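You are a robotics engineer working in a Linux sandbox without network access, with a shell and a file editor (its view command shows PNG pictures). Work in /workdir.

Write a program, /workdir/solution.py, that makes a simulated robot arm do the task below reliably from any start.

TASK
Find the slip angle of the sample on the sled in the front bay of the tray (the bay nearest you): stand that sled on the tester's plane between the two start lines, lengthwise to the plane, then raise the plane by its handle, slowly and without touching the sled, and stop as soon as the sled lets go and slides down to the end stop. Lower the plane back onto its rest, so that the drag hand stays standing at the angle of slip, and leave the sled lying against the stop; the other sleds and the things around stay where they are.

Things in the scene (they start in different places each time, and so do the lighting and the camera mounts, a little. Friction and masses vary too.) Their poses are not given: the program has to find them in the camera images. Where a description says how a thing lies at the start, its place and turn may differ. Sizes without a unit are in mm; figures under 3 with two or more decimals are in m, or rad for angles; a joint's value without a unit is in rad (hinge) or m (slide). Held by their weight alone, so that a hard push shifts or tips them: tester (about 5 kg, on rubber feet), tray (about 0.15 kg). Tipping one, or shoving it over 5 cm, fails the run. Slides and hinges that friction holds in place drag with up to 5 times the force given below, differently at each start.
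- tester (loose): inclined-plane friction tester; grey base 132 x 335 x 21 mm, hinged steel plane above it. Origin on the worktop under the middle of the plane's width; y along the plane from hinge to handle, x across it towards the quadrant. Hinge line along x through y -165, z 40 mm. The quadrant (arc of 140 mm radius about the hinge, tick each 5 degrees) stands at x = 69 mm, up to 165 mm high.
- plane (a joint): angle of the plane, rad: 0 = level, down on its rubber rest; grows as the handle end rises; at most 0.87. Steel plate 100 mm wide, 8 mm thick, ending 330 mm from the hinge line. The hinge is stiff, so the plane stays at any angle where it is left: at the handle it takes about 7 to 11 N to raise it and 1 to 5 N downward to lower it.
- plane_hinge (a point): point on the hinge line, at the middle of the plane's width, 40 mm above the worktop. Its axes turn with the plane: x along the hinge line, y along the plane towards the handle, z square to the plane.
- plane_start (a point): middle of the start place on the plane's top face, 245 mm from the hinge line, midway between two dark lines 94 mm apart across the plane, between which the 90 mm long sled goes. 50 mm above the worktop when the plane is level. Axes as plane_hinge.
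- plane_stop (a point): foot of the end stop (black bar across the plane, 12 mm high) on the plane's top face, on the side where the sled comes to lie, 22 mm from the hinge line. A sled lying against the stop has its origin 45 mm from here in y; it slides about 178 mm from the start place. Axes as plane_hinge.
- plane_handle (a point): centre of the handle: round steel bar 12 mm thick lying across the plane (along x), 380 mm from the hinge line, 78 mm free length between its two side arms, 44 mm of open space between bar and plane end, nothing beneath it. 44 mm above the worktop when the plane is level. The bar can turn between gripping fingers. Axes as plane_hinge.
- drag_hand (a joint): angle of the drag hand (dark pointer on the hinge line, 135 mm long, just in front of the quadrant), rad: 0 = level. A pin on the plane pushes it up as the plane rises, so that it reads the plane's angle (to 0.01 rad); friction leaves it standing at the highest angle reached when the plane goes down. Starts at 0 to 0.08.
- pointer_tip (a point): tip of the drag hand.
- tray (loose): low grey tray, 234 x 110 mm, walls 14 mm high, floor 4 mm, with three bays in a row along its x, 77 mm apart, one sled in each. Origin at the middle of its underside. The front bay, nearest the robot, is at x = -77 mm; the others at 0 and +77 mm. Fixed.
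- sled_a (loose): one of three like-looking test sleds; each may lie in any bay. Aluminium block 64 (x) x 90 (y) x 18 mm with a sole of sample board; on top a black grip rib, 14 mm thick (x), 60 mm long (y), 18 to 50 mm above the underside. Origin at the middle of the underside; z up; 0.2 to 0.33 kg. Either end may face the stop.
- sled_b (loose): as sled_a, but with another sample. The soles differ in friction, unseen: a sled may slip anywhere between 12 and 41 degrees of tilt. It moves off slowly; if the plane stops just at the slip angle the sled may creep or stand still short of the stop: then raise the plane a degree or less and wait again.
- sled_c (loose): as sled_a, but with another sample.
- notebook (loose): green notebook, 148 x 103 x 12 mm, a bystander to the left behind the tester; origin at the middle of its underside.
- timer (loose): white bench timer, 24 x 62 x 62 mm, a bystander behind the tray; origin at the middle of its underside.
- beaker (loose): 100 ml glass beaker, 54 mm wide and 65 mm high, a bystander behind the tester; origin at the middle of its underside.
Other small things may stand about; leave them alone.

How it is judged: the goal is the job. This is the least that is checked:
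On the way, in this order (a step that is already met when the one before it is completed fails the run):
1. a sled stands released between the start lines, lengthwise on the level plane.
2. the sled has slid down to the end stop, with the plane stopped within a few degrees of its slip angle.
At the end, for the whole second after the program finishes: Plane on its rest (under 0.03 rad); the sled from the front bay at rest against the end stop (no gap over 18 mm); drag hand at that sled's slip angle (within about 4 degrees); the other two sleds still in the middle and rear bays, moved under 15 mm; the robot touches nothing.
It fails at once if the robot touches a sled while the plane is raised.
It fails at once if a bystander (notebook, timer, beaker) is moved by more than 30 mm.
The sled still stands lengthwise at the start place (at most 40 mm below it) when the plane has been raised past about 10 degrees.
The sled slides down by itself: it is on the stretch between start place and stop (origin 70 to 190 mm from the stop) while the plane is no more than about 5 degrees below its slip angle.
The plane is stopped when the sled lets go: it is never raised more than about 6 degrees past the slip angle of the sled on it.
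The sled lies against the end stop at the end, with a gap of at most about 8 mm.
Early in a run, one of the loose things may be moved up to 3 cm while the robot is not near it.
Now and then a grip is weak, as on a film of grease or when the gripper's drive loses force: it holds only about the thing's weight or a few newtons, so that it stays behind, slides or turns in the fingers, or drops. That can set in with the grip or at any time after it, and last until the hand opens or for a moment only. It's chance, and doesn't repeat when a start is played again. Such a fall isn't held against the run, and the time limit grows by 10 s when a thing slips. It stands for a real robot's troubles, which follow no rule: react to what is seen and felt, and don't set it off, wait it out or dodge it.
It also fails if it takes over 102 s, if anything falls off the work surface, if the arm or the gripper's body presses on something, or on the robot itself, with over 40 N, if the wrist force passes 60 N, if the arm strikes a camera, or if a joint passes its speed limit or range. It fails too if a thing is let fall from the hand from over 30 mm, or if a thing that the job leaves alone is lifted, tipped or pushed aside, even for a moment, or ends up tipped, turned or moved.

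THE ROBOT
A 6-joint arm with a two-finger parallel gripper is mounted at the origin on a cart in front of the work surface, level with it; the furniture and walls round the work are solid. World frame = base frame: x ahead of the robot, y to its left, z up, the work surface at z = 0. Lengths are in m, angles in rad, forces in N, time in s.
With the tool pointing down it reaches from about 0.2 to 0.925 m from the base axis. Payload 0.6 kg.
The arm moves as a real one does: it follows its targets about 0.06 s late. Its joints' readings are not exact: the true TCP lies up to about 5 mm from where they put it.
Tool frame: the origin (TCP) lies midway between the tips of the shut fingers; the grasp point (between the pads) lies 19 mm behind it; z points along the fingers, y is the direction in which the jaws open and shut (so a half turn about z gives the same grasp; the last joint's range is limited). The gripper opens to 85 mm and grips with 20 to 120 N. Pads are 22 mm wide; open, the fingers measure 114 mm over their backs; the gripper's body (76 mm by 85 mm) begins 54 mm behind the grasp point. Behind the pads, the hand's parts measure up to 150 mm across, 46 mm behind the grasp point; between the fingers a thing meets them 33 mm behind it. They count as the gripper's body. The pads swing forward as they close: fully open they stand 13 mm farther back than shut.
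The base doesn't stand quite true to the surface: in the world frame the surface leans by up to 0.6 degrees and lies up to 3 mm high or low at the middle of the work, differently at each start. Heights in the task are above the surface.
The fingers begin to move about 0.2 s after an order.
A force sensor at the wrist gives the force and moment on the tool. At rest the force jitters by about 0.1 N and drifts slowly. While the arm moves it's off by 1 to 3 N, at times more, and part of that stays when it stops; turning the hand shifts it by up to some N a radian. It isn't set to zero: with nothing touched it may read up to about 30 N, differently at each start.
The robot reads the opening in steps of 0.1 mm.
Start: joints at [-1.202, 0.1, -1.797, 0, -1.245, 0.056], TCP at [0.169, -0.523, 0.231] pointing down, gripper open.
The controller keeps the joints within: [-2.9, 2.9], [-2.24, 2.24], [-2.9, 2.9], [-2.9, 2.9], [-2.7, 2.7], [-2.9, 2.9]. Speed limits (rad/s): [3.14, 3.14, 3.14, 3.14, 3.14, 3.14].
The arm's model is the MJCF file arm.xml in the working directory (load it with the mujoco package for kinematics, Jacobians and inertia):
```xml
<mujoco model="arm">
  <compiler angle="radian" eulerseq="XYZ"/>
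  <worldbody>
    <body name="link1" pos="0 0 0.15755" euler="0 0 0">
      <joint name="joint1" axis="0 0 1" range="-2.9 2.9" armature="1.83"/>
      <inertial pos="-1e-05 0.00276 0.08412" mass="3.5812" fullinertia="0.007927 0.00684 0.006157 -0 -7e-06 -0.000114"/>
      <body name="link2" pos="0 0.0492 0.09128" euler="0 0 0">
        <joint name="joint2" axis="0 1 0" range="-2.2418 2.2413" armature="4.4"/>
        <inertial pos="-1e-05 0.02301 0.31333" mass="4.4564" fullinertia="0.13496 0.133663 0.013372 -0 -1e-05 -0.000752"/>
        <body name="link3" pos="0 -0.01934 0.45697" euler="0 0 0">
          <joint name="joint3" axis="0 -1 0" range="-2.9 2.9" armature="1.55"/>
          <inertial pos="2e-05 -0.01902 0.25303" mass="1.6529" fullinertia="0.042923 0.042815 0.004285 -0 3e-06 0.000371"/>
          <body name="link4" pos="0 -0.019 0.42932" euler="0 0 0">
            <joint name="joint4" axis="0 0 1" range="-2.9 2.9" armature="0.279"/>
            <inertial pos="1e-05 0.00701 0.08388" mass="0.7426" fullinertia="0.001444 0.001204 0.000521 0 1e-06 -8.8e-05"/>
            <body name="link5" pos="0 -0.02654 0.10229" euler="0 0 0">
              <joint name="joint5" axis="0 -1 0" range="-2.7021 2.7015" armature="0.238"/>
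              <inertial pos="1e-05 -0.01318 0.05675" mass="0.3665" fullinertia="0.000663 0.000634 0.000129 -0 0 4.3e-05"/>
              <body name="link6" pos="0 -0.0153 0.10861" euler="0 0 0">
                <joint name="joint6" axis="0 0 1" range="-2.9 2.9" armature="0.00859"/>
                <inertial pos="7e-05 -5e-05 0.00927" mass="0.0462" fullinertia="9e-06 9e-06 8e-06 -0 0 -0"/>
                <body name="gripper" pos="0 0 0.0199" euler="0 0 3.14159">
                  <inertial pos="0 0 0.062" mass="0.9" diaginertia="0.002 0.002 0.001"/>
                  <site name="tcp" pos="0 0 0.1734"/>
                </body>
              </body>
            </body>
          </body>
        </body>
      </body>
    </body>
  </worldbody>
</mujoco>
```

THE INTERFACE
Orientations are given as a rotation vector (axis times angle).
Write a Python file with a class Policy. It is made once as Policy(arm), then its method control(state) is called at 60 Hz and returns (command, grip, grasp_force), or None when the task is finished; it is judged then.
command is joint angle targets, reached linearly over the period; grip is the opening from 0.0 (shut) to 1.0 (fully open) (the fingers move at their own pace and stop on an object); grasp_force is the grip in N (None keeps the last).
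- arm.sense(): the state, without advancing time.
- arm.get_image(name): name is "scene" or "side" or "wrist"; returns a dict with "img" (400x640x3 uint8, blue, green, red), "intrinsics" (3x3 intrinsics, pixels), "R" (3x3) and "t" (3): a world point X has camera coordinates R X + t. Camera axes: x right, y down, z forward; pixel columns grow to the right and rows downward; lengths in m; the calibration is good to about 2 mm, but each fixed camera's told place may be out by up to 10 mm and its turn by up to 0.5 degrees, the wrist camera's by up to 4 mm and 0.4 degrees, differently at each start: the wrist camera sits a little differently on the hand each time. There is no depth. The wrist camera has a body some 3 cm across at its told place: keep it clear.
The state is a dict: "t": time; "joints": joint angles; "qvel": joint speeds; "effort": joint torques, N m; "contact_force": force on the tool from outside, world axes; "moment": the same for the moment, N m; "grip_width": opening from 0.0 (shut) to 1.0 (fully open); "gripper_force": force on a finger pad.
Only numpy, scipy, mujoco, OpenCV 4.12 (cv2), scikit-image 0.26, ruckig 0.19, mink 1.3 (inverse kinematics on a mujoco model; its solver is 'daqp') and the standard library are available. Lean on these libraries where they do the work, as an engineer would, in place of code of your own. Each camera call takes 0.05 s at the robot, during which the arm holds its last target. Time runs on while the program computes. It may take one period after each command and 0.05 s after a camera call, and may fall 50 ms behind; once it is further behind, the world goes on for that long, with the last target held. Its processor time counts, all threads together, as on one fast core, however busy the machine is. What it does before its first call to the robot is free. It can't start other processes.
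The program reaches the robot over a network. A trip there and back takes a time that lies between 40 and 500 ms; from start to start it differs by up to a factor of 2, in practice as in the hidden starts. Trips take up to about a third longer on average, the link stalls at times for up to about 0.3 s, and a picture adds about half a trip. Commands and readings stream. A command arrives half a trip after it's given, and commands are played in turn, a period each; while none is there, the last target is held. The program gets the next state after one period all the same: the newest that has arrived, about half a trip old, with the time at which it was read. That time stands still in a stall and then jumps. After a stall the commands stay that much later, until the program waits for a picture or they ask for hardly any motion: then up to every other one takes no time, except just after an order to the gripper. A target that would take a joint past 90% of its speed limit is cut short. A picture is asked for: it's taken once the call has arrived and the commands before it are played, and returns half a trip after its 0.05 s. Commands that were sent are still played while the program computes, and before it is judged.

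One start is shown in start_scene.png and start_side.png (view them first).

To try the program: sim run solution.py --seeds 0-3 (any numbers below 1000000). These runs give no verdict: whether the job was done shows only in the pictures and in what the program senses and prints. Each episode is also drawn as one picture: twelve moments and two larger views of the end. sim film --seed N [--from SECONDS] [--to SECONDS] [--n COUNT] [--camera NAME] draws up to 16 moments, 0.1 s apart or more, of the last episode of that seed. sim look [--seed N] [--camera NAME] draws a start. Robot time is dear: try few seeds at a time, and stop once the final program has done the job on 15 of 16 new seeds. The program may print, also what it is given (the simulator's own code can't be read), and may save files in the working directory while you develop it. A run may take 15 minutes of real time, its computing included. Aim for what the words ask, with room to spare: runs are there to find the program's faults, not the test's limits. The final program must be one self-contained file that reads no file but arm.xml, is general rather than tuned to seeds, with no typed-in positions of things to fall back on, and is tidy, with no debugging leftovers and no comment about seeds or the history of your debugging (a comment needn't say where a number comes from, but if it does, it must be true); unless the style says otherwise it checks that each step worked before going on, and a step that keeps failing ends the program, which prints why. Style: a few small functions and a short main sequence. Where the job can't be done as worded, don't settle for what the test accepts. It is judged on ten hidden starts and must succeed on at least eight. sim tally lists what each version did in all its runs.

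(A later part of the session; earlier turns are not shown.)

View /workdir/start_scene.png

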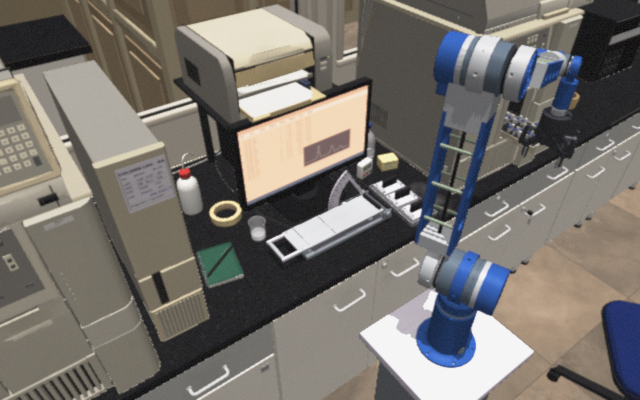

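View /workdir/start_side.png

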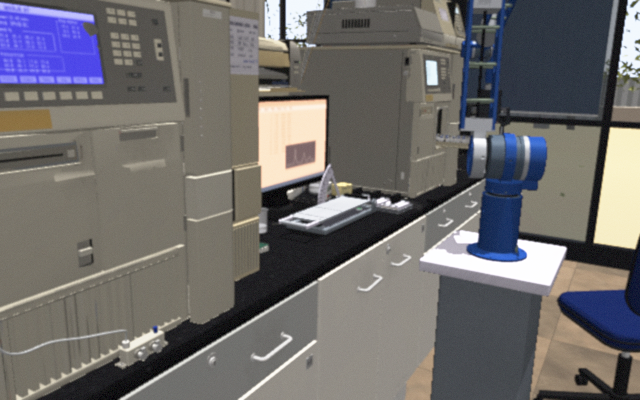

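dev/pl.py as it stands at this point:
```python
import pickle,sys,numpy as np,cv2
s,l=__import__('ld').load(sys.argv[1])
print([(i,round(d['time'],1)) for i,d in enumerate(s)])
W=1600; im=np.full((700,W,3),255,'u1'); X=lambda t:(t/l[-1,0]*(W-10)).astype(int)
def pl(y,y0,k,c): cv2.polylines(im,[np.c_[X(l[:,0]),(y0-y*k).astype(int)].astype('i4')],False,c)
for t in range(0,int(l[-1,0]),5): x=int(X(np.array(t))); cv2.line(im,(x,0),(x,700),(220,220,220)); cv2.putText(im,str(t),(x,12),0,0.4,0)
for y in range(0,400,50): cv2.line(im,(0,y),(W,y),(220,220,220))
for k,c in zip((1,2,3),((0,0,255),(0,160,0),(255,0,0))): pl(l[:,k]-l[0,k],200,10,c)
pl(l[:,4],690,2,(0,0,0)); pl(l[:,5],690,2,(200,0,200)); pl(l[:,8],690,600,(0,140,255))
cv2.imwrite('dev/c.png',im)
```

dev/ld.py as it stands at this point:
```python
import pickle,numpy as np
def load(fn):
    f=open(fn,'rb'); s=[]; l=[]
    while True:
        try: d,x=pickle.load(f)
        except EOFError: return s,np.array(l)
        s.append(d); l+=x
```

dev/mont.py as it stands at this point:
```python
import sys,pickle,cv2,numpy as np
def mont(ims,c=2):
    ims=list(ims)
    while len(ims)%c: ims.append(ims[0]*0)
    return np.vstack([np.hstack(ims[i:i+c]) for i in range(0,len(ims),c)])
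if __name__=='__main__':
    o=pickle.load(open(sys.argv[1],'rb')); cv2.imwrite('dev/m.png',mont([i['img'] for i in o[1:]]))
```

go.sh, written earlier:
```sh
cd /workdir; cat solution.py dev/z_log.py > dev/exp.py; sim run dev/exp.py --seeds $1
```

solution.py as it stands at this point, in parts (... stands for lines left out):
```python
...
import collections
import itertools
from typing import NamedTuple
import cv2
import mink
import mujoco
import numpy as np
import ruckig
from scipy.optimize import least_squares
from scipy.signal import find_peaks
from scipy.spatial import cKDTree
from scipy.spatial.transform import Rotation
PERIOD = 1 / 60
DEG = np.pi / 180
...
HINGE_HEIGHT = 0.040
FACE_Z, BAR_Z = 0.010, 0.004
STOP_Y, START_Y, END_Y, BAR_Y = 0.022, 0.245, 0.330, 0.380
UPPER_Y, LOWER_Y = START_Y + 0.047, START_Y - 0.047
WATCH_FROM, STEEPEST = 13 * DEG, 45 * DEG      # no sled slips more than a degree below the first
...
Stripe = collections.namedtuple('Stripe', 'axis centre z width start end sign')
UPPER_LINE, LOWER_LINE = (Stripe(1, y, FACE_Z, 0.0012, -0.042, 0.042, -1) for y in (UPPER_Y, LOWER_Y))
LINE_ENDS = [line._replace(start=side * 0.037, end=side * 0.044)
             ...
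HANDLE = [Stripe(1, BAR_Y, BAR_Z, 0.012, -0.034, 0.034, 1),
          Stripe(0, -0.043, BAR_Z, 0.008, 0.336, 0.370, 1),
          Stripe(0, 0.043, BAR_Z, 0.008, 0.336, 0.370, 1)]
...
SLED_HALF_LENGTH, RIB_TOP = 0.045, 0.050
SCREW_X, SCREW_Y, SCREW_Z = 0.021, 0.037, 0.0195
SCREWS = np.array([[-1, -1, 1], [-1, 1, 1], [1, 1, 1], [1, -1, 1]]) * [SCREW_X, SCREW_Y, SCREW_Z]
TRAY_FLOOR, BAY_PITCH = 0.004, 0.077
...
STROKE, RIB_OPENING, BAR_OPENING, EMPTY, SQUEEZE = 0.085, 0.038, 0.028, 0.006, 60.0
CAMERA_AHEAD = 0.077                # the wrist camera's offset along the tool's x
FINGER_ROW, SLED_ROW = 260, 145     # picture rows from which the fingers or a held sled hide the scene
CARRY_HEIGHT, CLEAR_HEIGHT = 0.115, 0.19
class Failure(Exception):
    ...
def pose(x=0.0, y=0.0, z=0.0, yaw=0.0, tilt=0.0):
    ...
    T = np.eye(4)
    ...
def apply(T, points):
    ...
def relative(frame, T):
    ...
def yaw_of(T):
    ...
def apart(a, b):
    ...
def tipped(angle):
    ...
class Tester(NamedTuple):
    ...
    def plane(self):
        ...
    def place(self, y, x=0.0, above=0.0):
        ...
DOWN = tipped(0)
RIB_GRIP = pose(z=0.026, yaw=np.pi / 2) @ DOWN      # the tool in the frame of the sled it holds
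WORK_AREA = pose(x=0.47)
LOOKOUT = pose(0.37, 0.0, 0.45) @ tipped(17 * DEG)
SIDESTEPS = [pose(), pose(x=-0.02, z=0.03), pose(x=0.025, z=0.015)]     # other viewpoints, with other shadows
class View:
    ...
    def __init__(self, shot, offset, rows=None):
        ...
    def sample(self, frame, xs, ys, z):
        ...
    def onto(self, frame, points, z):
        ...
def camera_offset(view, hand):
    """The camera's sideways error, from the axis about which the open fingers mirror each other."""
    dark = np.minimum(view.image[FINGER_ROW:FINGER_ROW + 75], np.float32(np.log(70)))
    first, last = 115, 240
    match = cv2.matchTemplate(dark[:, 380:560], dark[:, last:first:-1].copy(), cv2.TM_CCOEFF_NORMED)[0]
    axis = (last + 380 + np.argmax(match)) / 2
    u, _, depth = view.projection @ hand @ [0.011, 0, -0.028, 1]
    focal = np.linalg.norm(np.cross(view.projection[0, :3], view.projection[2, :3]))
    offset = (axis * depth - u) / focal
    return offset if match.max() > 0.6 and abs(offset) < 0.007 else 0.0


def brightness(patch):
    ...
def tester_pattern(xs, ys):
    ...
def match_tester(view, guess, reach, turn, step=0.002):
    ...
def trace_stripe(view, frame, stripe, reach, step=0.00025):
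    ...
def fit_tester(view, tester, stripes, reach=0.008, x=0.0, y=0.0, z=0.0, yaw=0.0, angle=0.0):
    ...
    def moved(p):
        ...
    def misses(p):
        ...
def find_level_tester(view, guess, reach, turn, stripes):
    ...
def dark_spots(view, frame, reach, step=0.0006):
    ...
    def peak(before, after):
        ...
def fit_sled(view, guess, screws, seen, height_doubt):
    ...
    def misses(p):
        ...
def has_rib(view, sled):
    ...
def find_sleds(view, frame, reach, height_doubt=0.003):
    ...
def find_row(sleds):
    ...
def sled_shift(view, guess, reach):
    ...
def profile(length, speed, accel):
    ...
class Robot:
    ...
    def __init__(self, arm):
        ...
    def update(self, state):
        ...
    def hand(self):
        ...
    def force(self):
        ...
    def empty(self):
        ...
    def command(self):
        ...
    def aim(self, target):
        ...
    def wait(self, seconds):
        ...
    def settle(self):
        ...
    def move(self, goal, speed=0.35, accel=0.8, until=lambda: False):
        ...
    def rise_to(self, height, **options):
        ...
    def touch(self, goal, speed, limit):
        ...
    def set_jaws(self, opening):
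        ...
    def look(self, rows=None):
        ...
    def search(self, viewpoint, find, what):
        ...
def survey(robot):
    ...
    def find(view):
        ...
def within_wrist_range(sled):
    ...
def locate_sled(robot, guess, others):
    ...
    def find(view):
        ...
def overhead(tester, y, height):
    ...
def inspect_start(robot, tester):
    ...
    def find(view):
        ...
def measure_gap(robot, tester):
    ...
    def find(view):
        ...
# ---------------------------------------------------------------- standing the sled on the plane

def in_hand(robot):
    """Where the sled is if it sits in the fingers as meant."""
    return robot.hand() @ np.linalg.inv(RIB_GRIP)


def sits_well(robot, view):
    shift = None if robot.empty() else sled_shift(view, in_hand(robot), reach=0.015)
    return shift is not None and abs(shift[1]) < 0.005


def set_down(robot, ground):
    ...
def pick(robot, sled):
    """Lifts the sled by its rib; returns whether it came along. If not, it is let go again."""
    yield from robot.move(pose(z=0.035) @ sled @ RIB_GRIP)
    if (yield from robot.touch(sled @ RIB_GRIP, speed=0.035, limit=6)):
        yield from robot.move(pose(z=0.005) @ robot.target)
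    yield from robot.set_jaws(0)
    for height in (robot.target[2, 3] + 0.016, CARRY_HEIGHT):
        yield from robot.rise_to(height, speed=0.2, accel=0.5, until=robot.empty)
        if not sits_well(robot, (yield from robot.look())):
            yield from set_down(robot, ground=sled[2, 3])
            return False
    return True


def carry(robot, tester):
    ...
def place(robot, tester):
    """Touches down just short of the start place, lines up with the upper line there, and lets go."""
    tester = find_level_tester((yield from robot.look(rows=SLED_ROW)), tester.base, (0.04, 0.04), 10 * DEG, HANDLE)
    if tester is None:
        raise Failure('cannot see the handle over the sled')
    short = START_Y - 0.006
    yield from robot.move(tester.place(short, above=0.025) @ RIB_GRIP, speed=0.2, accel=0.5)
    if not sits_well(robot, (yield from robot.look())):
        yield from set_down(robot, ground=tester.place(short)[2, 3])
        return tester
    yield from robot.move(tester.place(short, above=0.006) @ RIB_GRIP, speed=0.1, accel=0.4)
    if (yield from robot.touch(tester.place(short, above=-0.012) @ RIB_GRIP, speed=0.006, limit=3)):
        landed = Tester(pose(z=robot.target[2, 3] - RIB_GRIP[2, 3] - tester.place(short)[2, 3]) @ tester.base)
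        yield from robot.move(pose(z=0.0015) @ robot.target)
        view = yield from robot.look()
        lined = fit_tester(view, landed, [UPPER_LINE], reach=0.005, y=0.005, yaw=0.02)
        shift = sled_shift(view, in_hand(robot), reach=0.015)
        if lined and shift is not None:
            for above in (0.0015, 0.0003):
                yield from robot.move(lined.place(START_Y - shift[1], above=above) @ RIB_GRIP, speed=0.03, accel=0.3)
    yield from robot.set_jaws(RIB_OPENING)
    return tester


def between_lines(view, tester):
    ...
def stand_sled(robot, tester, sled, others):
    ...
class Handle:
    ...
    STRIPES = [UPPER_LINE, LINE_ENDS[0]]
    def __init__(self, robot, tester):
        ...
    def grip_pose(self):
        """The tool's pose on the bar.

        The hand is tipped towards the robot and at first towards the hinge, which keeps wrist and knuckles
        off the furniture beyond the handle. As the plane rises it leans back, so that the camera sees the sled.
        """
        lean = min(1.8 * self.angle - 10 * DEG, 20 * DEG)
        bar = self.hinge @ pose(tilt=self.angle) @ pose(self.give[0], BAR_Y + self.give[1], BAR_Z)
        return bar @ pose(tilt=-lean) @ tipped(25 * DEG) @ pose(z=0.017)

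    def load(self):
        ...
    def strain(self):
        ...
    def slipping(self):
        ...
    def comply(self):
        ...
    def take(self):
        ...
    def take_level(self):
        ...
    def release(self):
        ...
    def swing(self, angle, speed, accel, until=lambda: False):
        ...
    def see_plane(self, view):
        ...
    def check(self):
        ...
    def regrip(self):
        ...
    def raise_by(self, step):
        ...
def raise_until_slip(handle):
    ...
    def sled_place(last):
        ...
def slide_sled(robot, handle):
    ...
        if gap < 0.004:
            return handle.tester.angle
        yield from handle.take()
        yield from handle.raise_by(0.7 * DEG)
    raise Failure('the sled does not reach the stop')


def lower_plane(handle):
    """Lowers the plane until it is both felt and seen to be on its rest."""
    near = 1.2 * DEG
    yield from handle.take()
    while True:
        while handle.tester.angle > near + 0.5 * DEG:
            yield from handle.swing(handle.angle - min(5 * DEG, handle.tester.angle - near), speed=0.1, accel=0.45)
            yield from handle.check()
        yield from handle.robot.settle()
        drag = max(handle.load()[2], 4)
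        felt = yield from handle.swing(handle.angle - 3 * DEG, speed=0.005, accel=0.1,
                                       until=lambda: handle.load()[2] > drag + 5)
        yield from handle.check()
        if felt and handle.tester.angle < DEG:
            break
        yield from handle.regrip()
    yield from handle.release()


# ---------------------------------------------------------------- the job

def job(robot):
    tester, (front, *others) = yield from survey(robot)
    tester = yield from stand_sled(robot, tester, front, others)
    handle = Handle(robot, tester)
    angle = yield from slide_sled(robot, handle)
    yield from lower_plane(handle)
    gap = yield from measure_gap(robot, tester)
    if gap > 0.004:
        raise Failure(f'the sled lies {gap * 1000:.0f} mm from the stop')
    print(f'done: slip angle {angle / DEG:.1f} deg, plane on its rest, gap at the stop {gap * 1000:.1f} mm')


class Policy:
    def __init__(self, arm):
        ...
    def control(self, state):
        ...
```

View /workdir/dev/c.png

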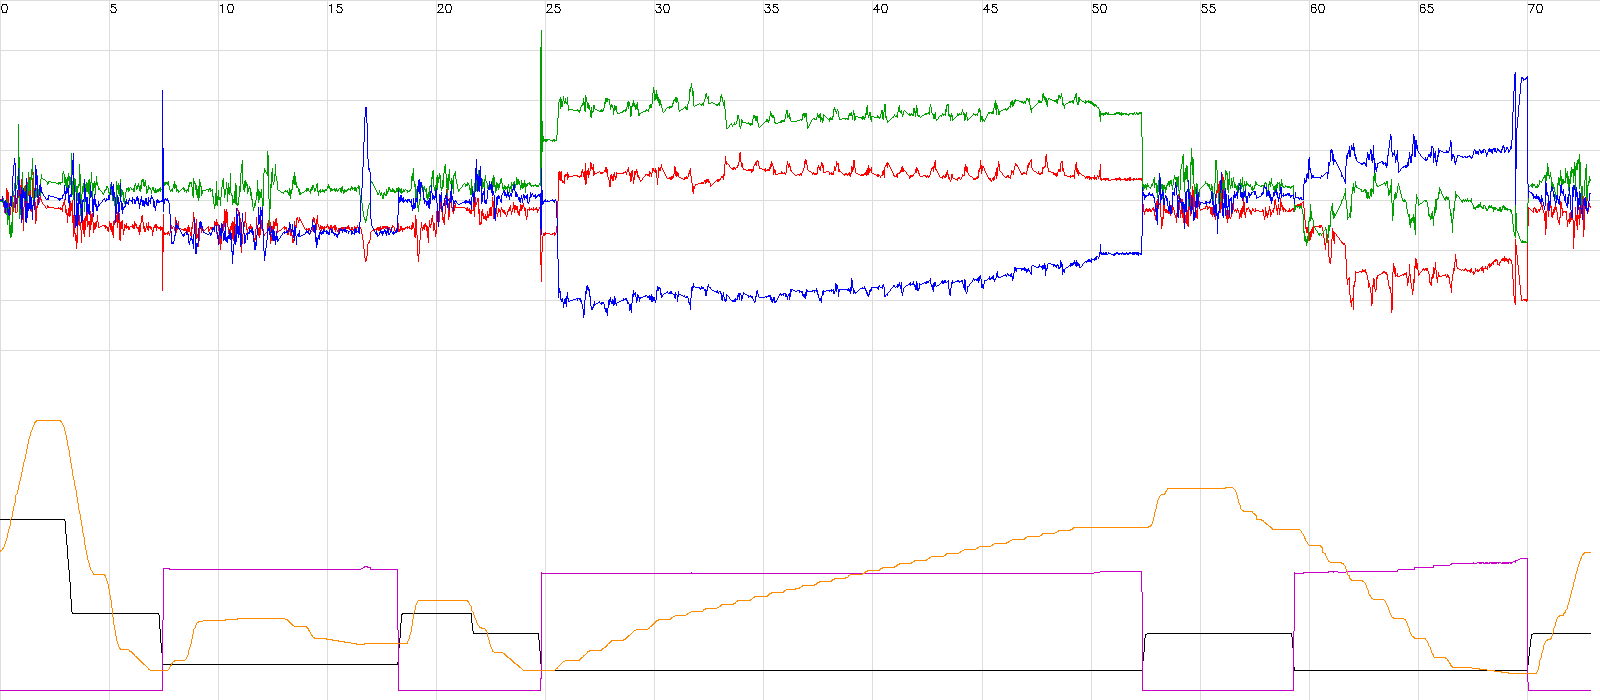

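```bash
cd /workdir; python - <<'E'
s=open('solution.py').read()
s=s.replace("lean = min(1.8 * self.angle - 10 * DEG, 20 * DEG)","lean = np.interp(self.angle / DEG, [0, 8, 13, 21], [-13, -2, 12, 20]) * DEG")
open('solution.py','w').write(s)
E
sh dev/go.sh 20-27 | grep -v -e drawn -e printed
```

```text
seed 20: ran (77.86 s, 0.16 s of it while the program computed)
  peaks (forces smoothed over 0.04 s; joint_speed as a share of its limit): {'wrist_N': 23.19, 'joint_speed': 0.67}
    dev/log_22819047.pkl
    sled +0.2 mm along, +0.6 mm across, -0.1 deg from the start place
    sled -0.8 mm from the stop at 37.0 deg
    done: slip angle 37.0 deg, plane on its rest, gap at the stop -0.2 mm
    off 1.2 12.3:0.7 13.3:-0.4 .. 35.0:-0.1 36.0:-0.1 37.0:-6.6 37.0:- lag/strain/load [ -1.    2.3 -10.9] [ 0.2 10.8 14. ]
seed 21: ran (72.18 s, 0.17 s of it while the program computed)
  peaks (forces smoothed over 0.04 s; joint_speed as a share of its limit): {'wrist_N': 24.83, 'joint_speed': 0.65}
    dev/log_22819100.pkl
    sled +0.6 mm along, +1.2 mm across, +0.1 deg from the start place
    sled -1.4 mm from the stop at 37.2 deg
    done: slip angle 37.2 deg, plane on its rest, gap at the stop 0.1 mm
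    off 0.6 12.6:0.8 13.5:-0.4 .. 34.2:-0.0 35.2:0.0 36.2:-2.1 37.2:- lag/strain/load [ -0.8   3.8 -10.7] [ 0.5 14.3 15.5]
seed 22: ran (65.48 s, 0.21 s of it while the program computed)
  peaks (forces smoothed over 0.04 s; joint_speed as a share of its limit): {'wrist_N': 21.88, 'joint_speed': 0.69}
    dev/log_22818969.pkl
    sled +0.4 mm along, +0.9 mm across, +0.3 deg from the start place
    sled -1.6 mm from the stop at 28.3 deg
    done: slip angle 28.3 deg, plane on its rest, gap at the stop 0.4 mm
    off 1.1 12.7:0.4 13.7:-0.2 .. 26.4:0.0 27.4:-0.1 28.3:-5.2 28.3:- lag/strain/load [ -0.7   2.9 -10.6] [ 0.6 12.2 14.9]
seed 23: ran (74.66 s, 0.18 s of it while the program computed)
  peaks (forces smoothed over 0.04 s; joint_speed as a share of its limit): {'wrist_N': 24.39, 'joint_speed': 0.64}
    dev/log_22819154.pkl
    sled -0.1 mm along, +0.6 mm across, -0.1 deg from the start place
    sled -1.5 mm from the stop at 36.1 deg
    done: slip angle 36.1 deg, plane on its rest, gap at the stop 0.0 mm
    off 1.1 12.3:-0.4 13.4:-0.7 .. 34.1:-0.0 35.1:-0.0 36.1:-9.0 36.1:- lag/strain/load [ -0.9   1.5 -12.1] [ 0.  10.8 15. ]
seed 24: ran (64.14 s, 0.2 s of it while the program computed)
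  peaks (forces smoothed over 0.04 s; joint_speed as a share of its limit): {'wrist_N': 20.58, 'joint_speed': 0.65}
    dev/log_22924584.pkl
    sled +0.1 mm along, +0.5 mm across, +0.2 deg from the start place
    sled -0.1 mm from the stop at 29.5 deg
    done: slip angle 29.5 deg, plane on its rest, gap at the stop 1.2 mm
    off -2.4 12.6:0.7 13.6:-0.0 .. 27.5:-0.1 28.5:0.2 29.5:-5.5 29.5:- lag/strain/load [ -0.8   1.2 -11.3] [ 0.   9.8 15.1]
seed 25: ran (58.33 s, 0.18 s of it while the program computed)
  peaks (forces smoothed over 0.04 s; joint_speed as a share of its limit): {'wrist_N': 32.48, 'joint_speed': 0.69}
    dev/log_22930111.pkl
    sled +0.1 mm along, +0.5 mm across, +0.2 deg from the start place
    sled -1.6 mm from the stop at 20.2 deg
    done: slip angle 20.2 deg, plane on its rest, gap at the stop 0.2 mm
    off -1.9 12.5:0.2 13.4:-0.1 .. 18.3:-0.2 19.2:0.0 20.2:-10.4 20.2:- lag/strain/load [ -0.8   3.6 -11.3] [ 0.8 14.  17. ]
seed 26: ran (64.08 s, 0.25 s of it while the program computed)
  peaks (forces smoothed over 0.04 s; joint_speed as a share of its limit): {'wrist_N': 24.73, 'joint_speed': 0.65}
    dev/log_22935267.pkl
    sled -0.1 mm along, +1.0 mm across, +0.2 deg from the start place
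    sled -2.3 mm from the stop at 28.3 deg
    done: slip angle 28.3 deg, plane on its rest, gap at the stop 0.4 mm
    off -0.2 12.6:-0.3 13.6:-0.2 .. 26.3:-0.2 27.3:0.1 28.2:-6.2 28.3:- lag/strain/load [ -0.8   3.9 -10.9] [ 0.7 13.2 15. ]
seed 27: ran (75.12 s, 0.2 s of it while the program computed)
  peaks (forces smoothed over 0.04 s; joint_speed as a share of its limit): {'wrist_N': 25.35, 'joint_speed': 0.64}
    dev/log_22935310.pkl
    sled +0.4 mm along, +3.7 mm across, +0.1 deg from the start place
    sled -0.5 mm from the stop at 37.5 deg
    done: slip angle 37.5 deg, plane on its rest, gap at the stop 1.1 mm
    off 0.0 12.9:1.3 13.8:-0.5 .. 35.5:-0.0 36.5:0.1 37.5:-5.6 37.5:- lag/strain/load [ -0.5   1.6 -10.8] [ 0.1 10.2 14. ]
8 run
```

```bash
cd /workdir; python dev/pl.py dev/log_22930111.pkl >/dev/null; cat > dev/t9.py <<'E'
import sys,glob
sys.path.insert(0,'.')
from solution import *
from ld import load
from mont import mont
ims=[];ims2=[]
for f in sorted(glob.glob('dev/log_22*.pkl')):
    s,l=load(f); v=View(s[0],0)
    out=[]
    for lev in (70,55):
      dark = np.minimum(v.image[FINGER_ROW:FINGER_ROW + 75], np.float32(np.log(lev)))
      m=cv2.matchTemplate(dark[:, 380:560], dark[:, 240:115:-1].copy(), cv2.TM_CCOEFF_NORMED)[0]; out+=[m.argmax(),m.max().round(2)]
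    print(f,*out)
    ims.append(s[0]['img'][240:360]); ims2.append(cv2.resize(s[-1]['img'][140:290,210:440],None,fx=2,fy=2,interpolation=cv2.INTER_CUBIC))
a,b=mont(ims,2),mont(ims2,3)
cv2.imwrite('dev/m.png',np.vstack([cv2.copyMakeBorder(a,0,0,0,100,0),b]))
E
python dev/t9.py
```

View /workdir/dev/c.png

View /workdir/dev/m.png

```text
dev/log_22657197.pkl 55 0.67 55 0.63
dev/log_22657199.pkl 39 0.9 39 0.88
dev/log_22818969.pkl 51 0.81 51 0.79
dev/log_22819047.pkl 51 0.8 52 0.76
dev/log_22819100.pkl 48 0.85 48 0.82
dev/log_22819154.pkl 52 0.63 54 0.34
dev/log_22924584.pkl 30 0.92 30 0.9
dev/log_22930111.pkl 33 0.94 33 0.92
dev/log_22935267.pkl 43 0.86 43 0.84
dev/log_22935310.pkl 55 0.53 55 0.53
```

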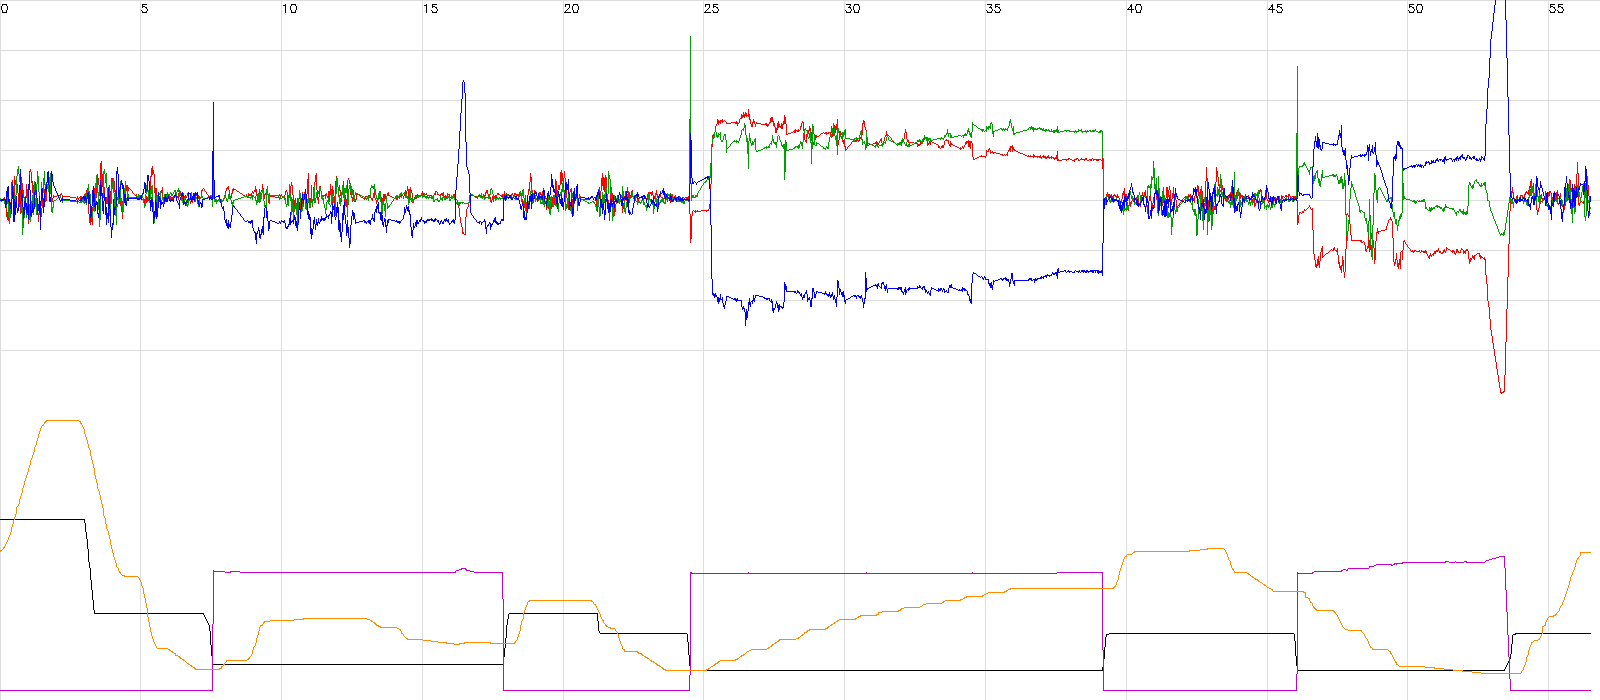

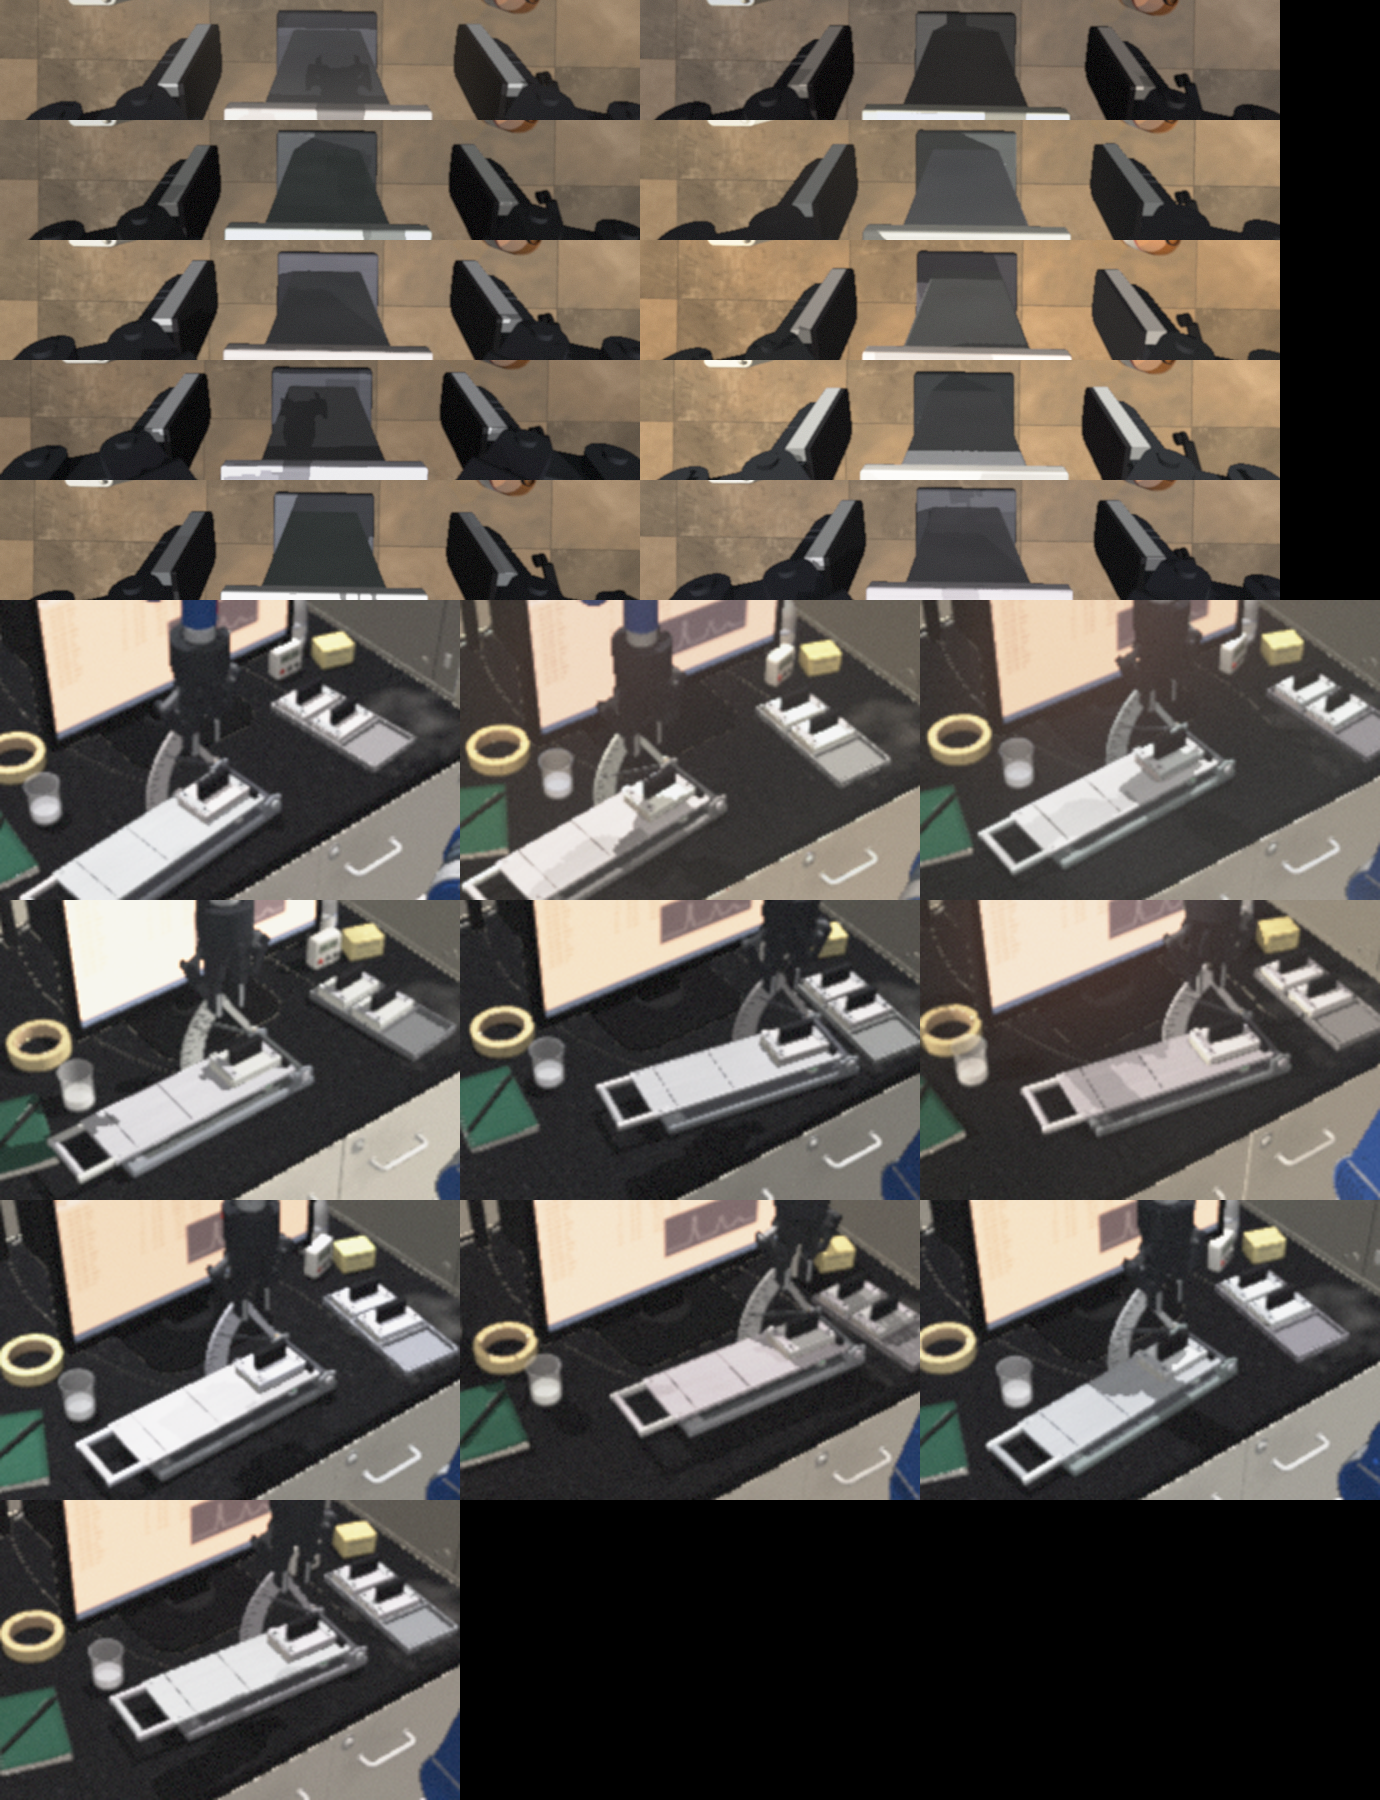

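```bash
cd /workdir; cat > dev/t10.py <<'E'
import sys,glob
sys.path.insert(0,'.')
from solution import *
from ld import load
r=Robot(None)
def hand(q): r.state=dict(joints=q); return r.hand()
for f in sorted(glob.glob('dev/log_22*.pkl')):
    s,l=load(f); out=[]
    for i in range(3,8):
        d=s[i]; x=sled_shift(View(d,d['off']),hand(d['q'])@np.linalg.inv(RIB_GRIP),0.015); out.append(None if x is None else (x*1000).round(1).tolist())
    print(out,'contact',round((s[7]['target'][2,3]-0.0015-s[6]['target'][2,3]+0.025)*1000,1))
E
python dev/t10.py
```

```text
[[1.1, -0.4], [1.2, -0.4], [1.2, -0.4], [1.2, -0.5], [1.3, -0.4]] contact -3.4
[[1.2, 0.4], [1.0, 0.4], [0.9, 0.6], [1.1, 0.2], [0.9, 0.5]] contact -1.1
[[0.7, -0.6], [0.7, -0.6], [0.9, -0.4], [0.8, -0.9], [0.8, -0.6]] contact -2.3
[[0.2, 0.1], [0.6, 0.7], [0.6, 1.0], [0.7, 0.4], [0.7, 0.7]] contact 0.1
[[1.1, -0.4], [1.1, -0.4], [1.0, -0.1], [1.2, -0.6], [1.1, -0.2]] contact -3.6
[[0.9, 0.9], [0.9, 0.9], [0.8, 0.9], [0.9, 0.6], [0.7, 1.0]] contact 0.1
[[0.6, -0.3], [0.7, -0.4], [0.4, -0.5], [0.7, -0.6], [0.6, -0.4]] contact -3.4
[[0.6, -0.6], [0.5, -0.4], [0.6, -0.2], [0.6, -0.8], [0.5, -0.5]] contact -0.8
[[0.7, 0.4], [0.9, 0.5], [0.9, 0.4], [0.9, 0.2], [0.9, 0.4]] contact 1.1
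[[3.9, -1.0], [3.9, -1.1], [3.6, -0.8], [3.8, -1.1], [3.7, -0.9]] contact -1.5
```

```bash
cd /workdir; python - <<'E'
s=open('solution.py').read()
def rep(a,b):
    global s
    assert a in s,a
    s=s.replace(a,b)
rep("""    first, last = 115, 240
    match = cv2.matchTemplate(dark[:, 380:560], dark[:, last:first:-1].copy(), cv2.TM_CCOEFF_NORMED)[0]
    axis = (last + 380 + np.argmax(match)) / 2
""","""    left, right = np.arange(245, 135, -1), np.arange(370, 580)      # picture columns, outwards
    match = cv2.matchTemplate(dark[:, right], dark[:, left], cv2.TM_CCOEFF_NORMED)[0]
    axis = (left[0] + right[np.argmax(match)]) / 2
""")
rep("match.max() > 0.6 and","match.max() > 0.5 and")
a=s.index('def sits_well'); b=s.index('def carry')
s=s[:a]+'''def seat(robot, view):
    """How far along the sled appears from that place; this changes if it slides or turns. NaN if it is gone."""
    shift = None if robot.empty() else sled_shift(view, in_hand(robot), reach=0.015)
    return np.nan if shift is None else shift[1]


def set_down(robot, ground):
    """Lowers whatever is left in the fingers until it stands at about height `ground`, and lets go."""
    if not robot.empty():
        goal = pose(z=ground + RIB_GRIP[2, 3] - robot.target[2, 3]) @ robot.target
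        if robot.target[2, 3] > goal[2, 3] + 0.028:
            yield from robot.move(pose(z=0.028) @ goal, speed=0.15, accel=0.4)
        yield from robot.touch(pose(z=-0.008) @ goal, speed=0.01, limit=4)
    yield from robot.set_jaws(RIB_OPENING)


def pick(robot, sled):
    """Lifts the sled by its rib; returns whether it came along. If not, it is let go again."""
    yield from robot.move(pose(z=0.035) @ sled @ RIB_GRIP)
    if (yield from robot.touch(sled @ RIB_GRIP, speed=0.035, limit=6)):
        yield from robot.move(pose(z=0.005) @ robot.target)
    yield from robot.set_jaws(0)
    gripped = seat(robot, (yield from robot.look()))
    for height in (robot.target[2, 3] + 0.016, CARRY_HEIGHT):
        yield from robot.rise_to(height, speed=0.2, accel=0.5, until=robot.empty)
        if not abs(seat(robot, (yield from robot.look())) - gripped) < 0.002:
            yield from set_down(robot, ground=sled[2, 3])
            return False
    return True


'''+s[b:]
rep("    if not sits_well(robot, (yield from robot.look())):\n","    if not abs(seat(robot, (yield from robot.look()))) < 0.002:\n")
rep("above=0.006) @ RIB_GRIP","above=0.009) @ RIB_GRIP")
rep("speed=0.006, limit=3","speed=0.007, limit=3")
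rep("""        shift = sled_shift(view, in_hand(robot), reach=0.015)
        if lined and shift is not None:
            for above in (0.0015, 0.0003):
                yield from robot.move(lined.place(START_Y - shift[1], above=above) @ RIB_GRIP, speed=0.03, accel=0.3)
""","""        shift = seat(robot, view)
        if lined and np.isfinite(shift):
            for above in (0.0015, 0.0003):
                yield from robot.move(lined.place(START_Y - shift, above=above) @ RIB_GRIP, speed=0.03, accel=0.3)
""")
a=s.index('def lower_plane'); b=s.index('# ---------------------------------------------------------------- the job')
s=s[:a]+'''def lower_plane(robot, handle):
    """Lowers the plane until it is both felt and seen to be on its rest."""
    near = 1.2 * DEG
    yield from handle.take()
    while True:
        while handle.tester.angle > near + 0.5 * DEG:
            yield from handle.swing(handle.angle - min(5 * DEG, handle.tester.angle - near), speed=0.1, accel=0.45)
            yield from handle.check()
        yield from robot.settle()
        pressed = max(handle.load()[2], 4) + 5
        felt = yield from handle.swing(handle.angle - 3 * DEG, speed=0.005, accel=0.1,
                                       until=lambda: handle.load()[2] > pressed)
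        if felt:
            yield from robot.move(robot.hand(), speed=0.05)
        yield from handle.check()
        if felt and handle.tester.angle < DEG:
            break
        yield from handle.regrip()
    yield from handle.release()


'''+s[b:]
rep("lower_plane(handle)","lower_plane(robot, handle)")
open('solution.py','w').write(s)
E
cat > dev/t11.py <<'E'
import sys,glob
sys.path.insert(0,'.')
from solution import *
from ld import load
r=Robot(None)
def hand(q): r.state=dict(joints=q); return r.hand()
for f in sorted(glob.glob('dev/log_22*.pkl')):
    s,l=load(f); off=camera_offset(View(s[0],0),hand(s[0]['q'])); d=s[4]
    print(round(off*1000,1),(sled_shift(View(d,off),hand(d['q'])@np.linalg.inv(RIB_GRIP),0.015)*1000).round(1), len(find_sleds(View(s[1],off),WORK_AREA@pose(z=0.004),(0.18,0.48))))
E
python dev/t11.py
cat > dev/fault.py <<'E'

# dev only: loosen the jaws at chosen moments to exercise the recovery paths
_Q=Policy
class Policy(_Q):
    def __init__(s,arm):
        super().__init__(arm); s.faults=list(FAULTS); s.on=None; s.zmax=0
    def control(s,st):
        c=super().control(st)
        if c is None: return c
        r=s.robot; p=r.target[:3,3]; handle=abs(r.target[2,2])<0.95 and r.opening==0; sled=r.opening==0 and not handle
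        dz=p[2]-getattr(s,'z',0); s.z=p[2]
        if s.on is None and s.faults:
            k,v,dur=s.faults[0]
            if (k=='up' and handle and dz>0 and p[2]>v) or (k=='down' and handle and dz<-1e-4 and p[2]<v) or (k=='carry' and sled and p[1]>v) or (k=='lift' and sled and p[2]>v):
                s.on=(st['t']+dur, 0.0125 if handle else 0.018); s.faults.pop(0); print('FAULT',k,round(st['t'],1))
        if s.on:
            if st['t']>s.on[0] or r.opening>0: s.on=None
            else: c=(c[0],s.on[1]/STROKE,c[2])
        return c
E
(cat solution.py dev/z_log.py; echo "FAULTS=[('lift',0.036,0.5),('up',0.06,9),('up',0.15,9),('down',0.12,9)]"; cat dev/fault.py) > dev/f1.py; sim run dev/f1.py --seeds 25
(cat solution.py dev/z_log.py; echo "FAULTS=[('carry',0.0,0.4)]"; cat dev/fault.py) > dev/f2.py; sim run dev/f2.py --seeds 1
```

```text
2.6 [ 0.4 -0.5] 3
-0.7 [1.  0.4] 3
1.1 [ 0.7 -0.6] 3
1.2 [0.6 0.7] 3
0.6 [ 1.1 -0.4] 3
1.1 [0.9 0.9] 3
-2.4 [ 0.7 -0.4] 3
-1.9 [ 0.5 -0.4] 3
-0.2 [0.9 0.5] 3
2.8 [ 1. -1.] 3
seed 25: ran (77.8 s, 0.17 s of it while the program computed)
  peaks (forces smoothed over 0.04 s; joint_speed as a share of its limit): {'wrist_N': 25.37, 'joint_speed': 0.69}
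  printed:
    dev/log_23168054.pkl
    FAULT lift 8.2
    the sled slipped on lifting
    sled -0.0 mm along, +0.5 mm across, +0.1 deg from the start place
    FAULT up 33.7
    the handle slipped: hand at 7.8 deg, plane at 4.5 deg
    FAULT up 48.2
    sled -1.6 mm from the stop at 20.7 deg
    FAULT down 61.1
    the handle slipped: hand at 5.7 deg, plane at 7.9 deg
    done: slip angle 20.7 deg, plane on its rest, gap at the stop 0.2 mm
    off -1.9 12.7:-0.1 13.7:-0.1 .. 18.0:-0.4 18.8:0.1 19.7:-1.6 20.7:- lag/strain/load [ -3.3   0.3 -11.2] [ 2.2 11.4 13.9]
seed 25 drawn, picture: /workdir/pics/film_38_25.png
1 run
seed 1: ran (70.09 s, 0.2 s of it while the program computed)
  peaks (forces smoothed over 0.04 s; joint_speed as a share of its limit): {'wrist_N': 23.7, 'joint_speed': 0.65}
  printed:
    dev/log_23284614.pkl
    FAULT carry 11.9
    sled -15.7 mm along, -39.7 mm across, +25.2 deg from the start place
    the sled is not between the lines
    sled +0.5 mm along, +1.1 mm across, +0.2 deg from the start place
    sled -1.1 mm from the stop at 20.3 deg
    done: slip angle 20.3 deg, plane on its rest, gap at the stop 0.4 mm
    off -1.9 12.5:0.5 13.4:-0.1 .. 18.3:-0.4 19.3:0.1 20.3:-5.3 20.3:- lag/strain/load [ -0.7   3.6 -11.1] [0.3 9.9 7.3]
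seed 1 drawn, picture: /workdir/pics/film_39_1.png
1 run
```

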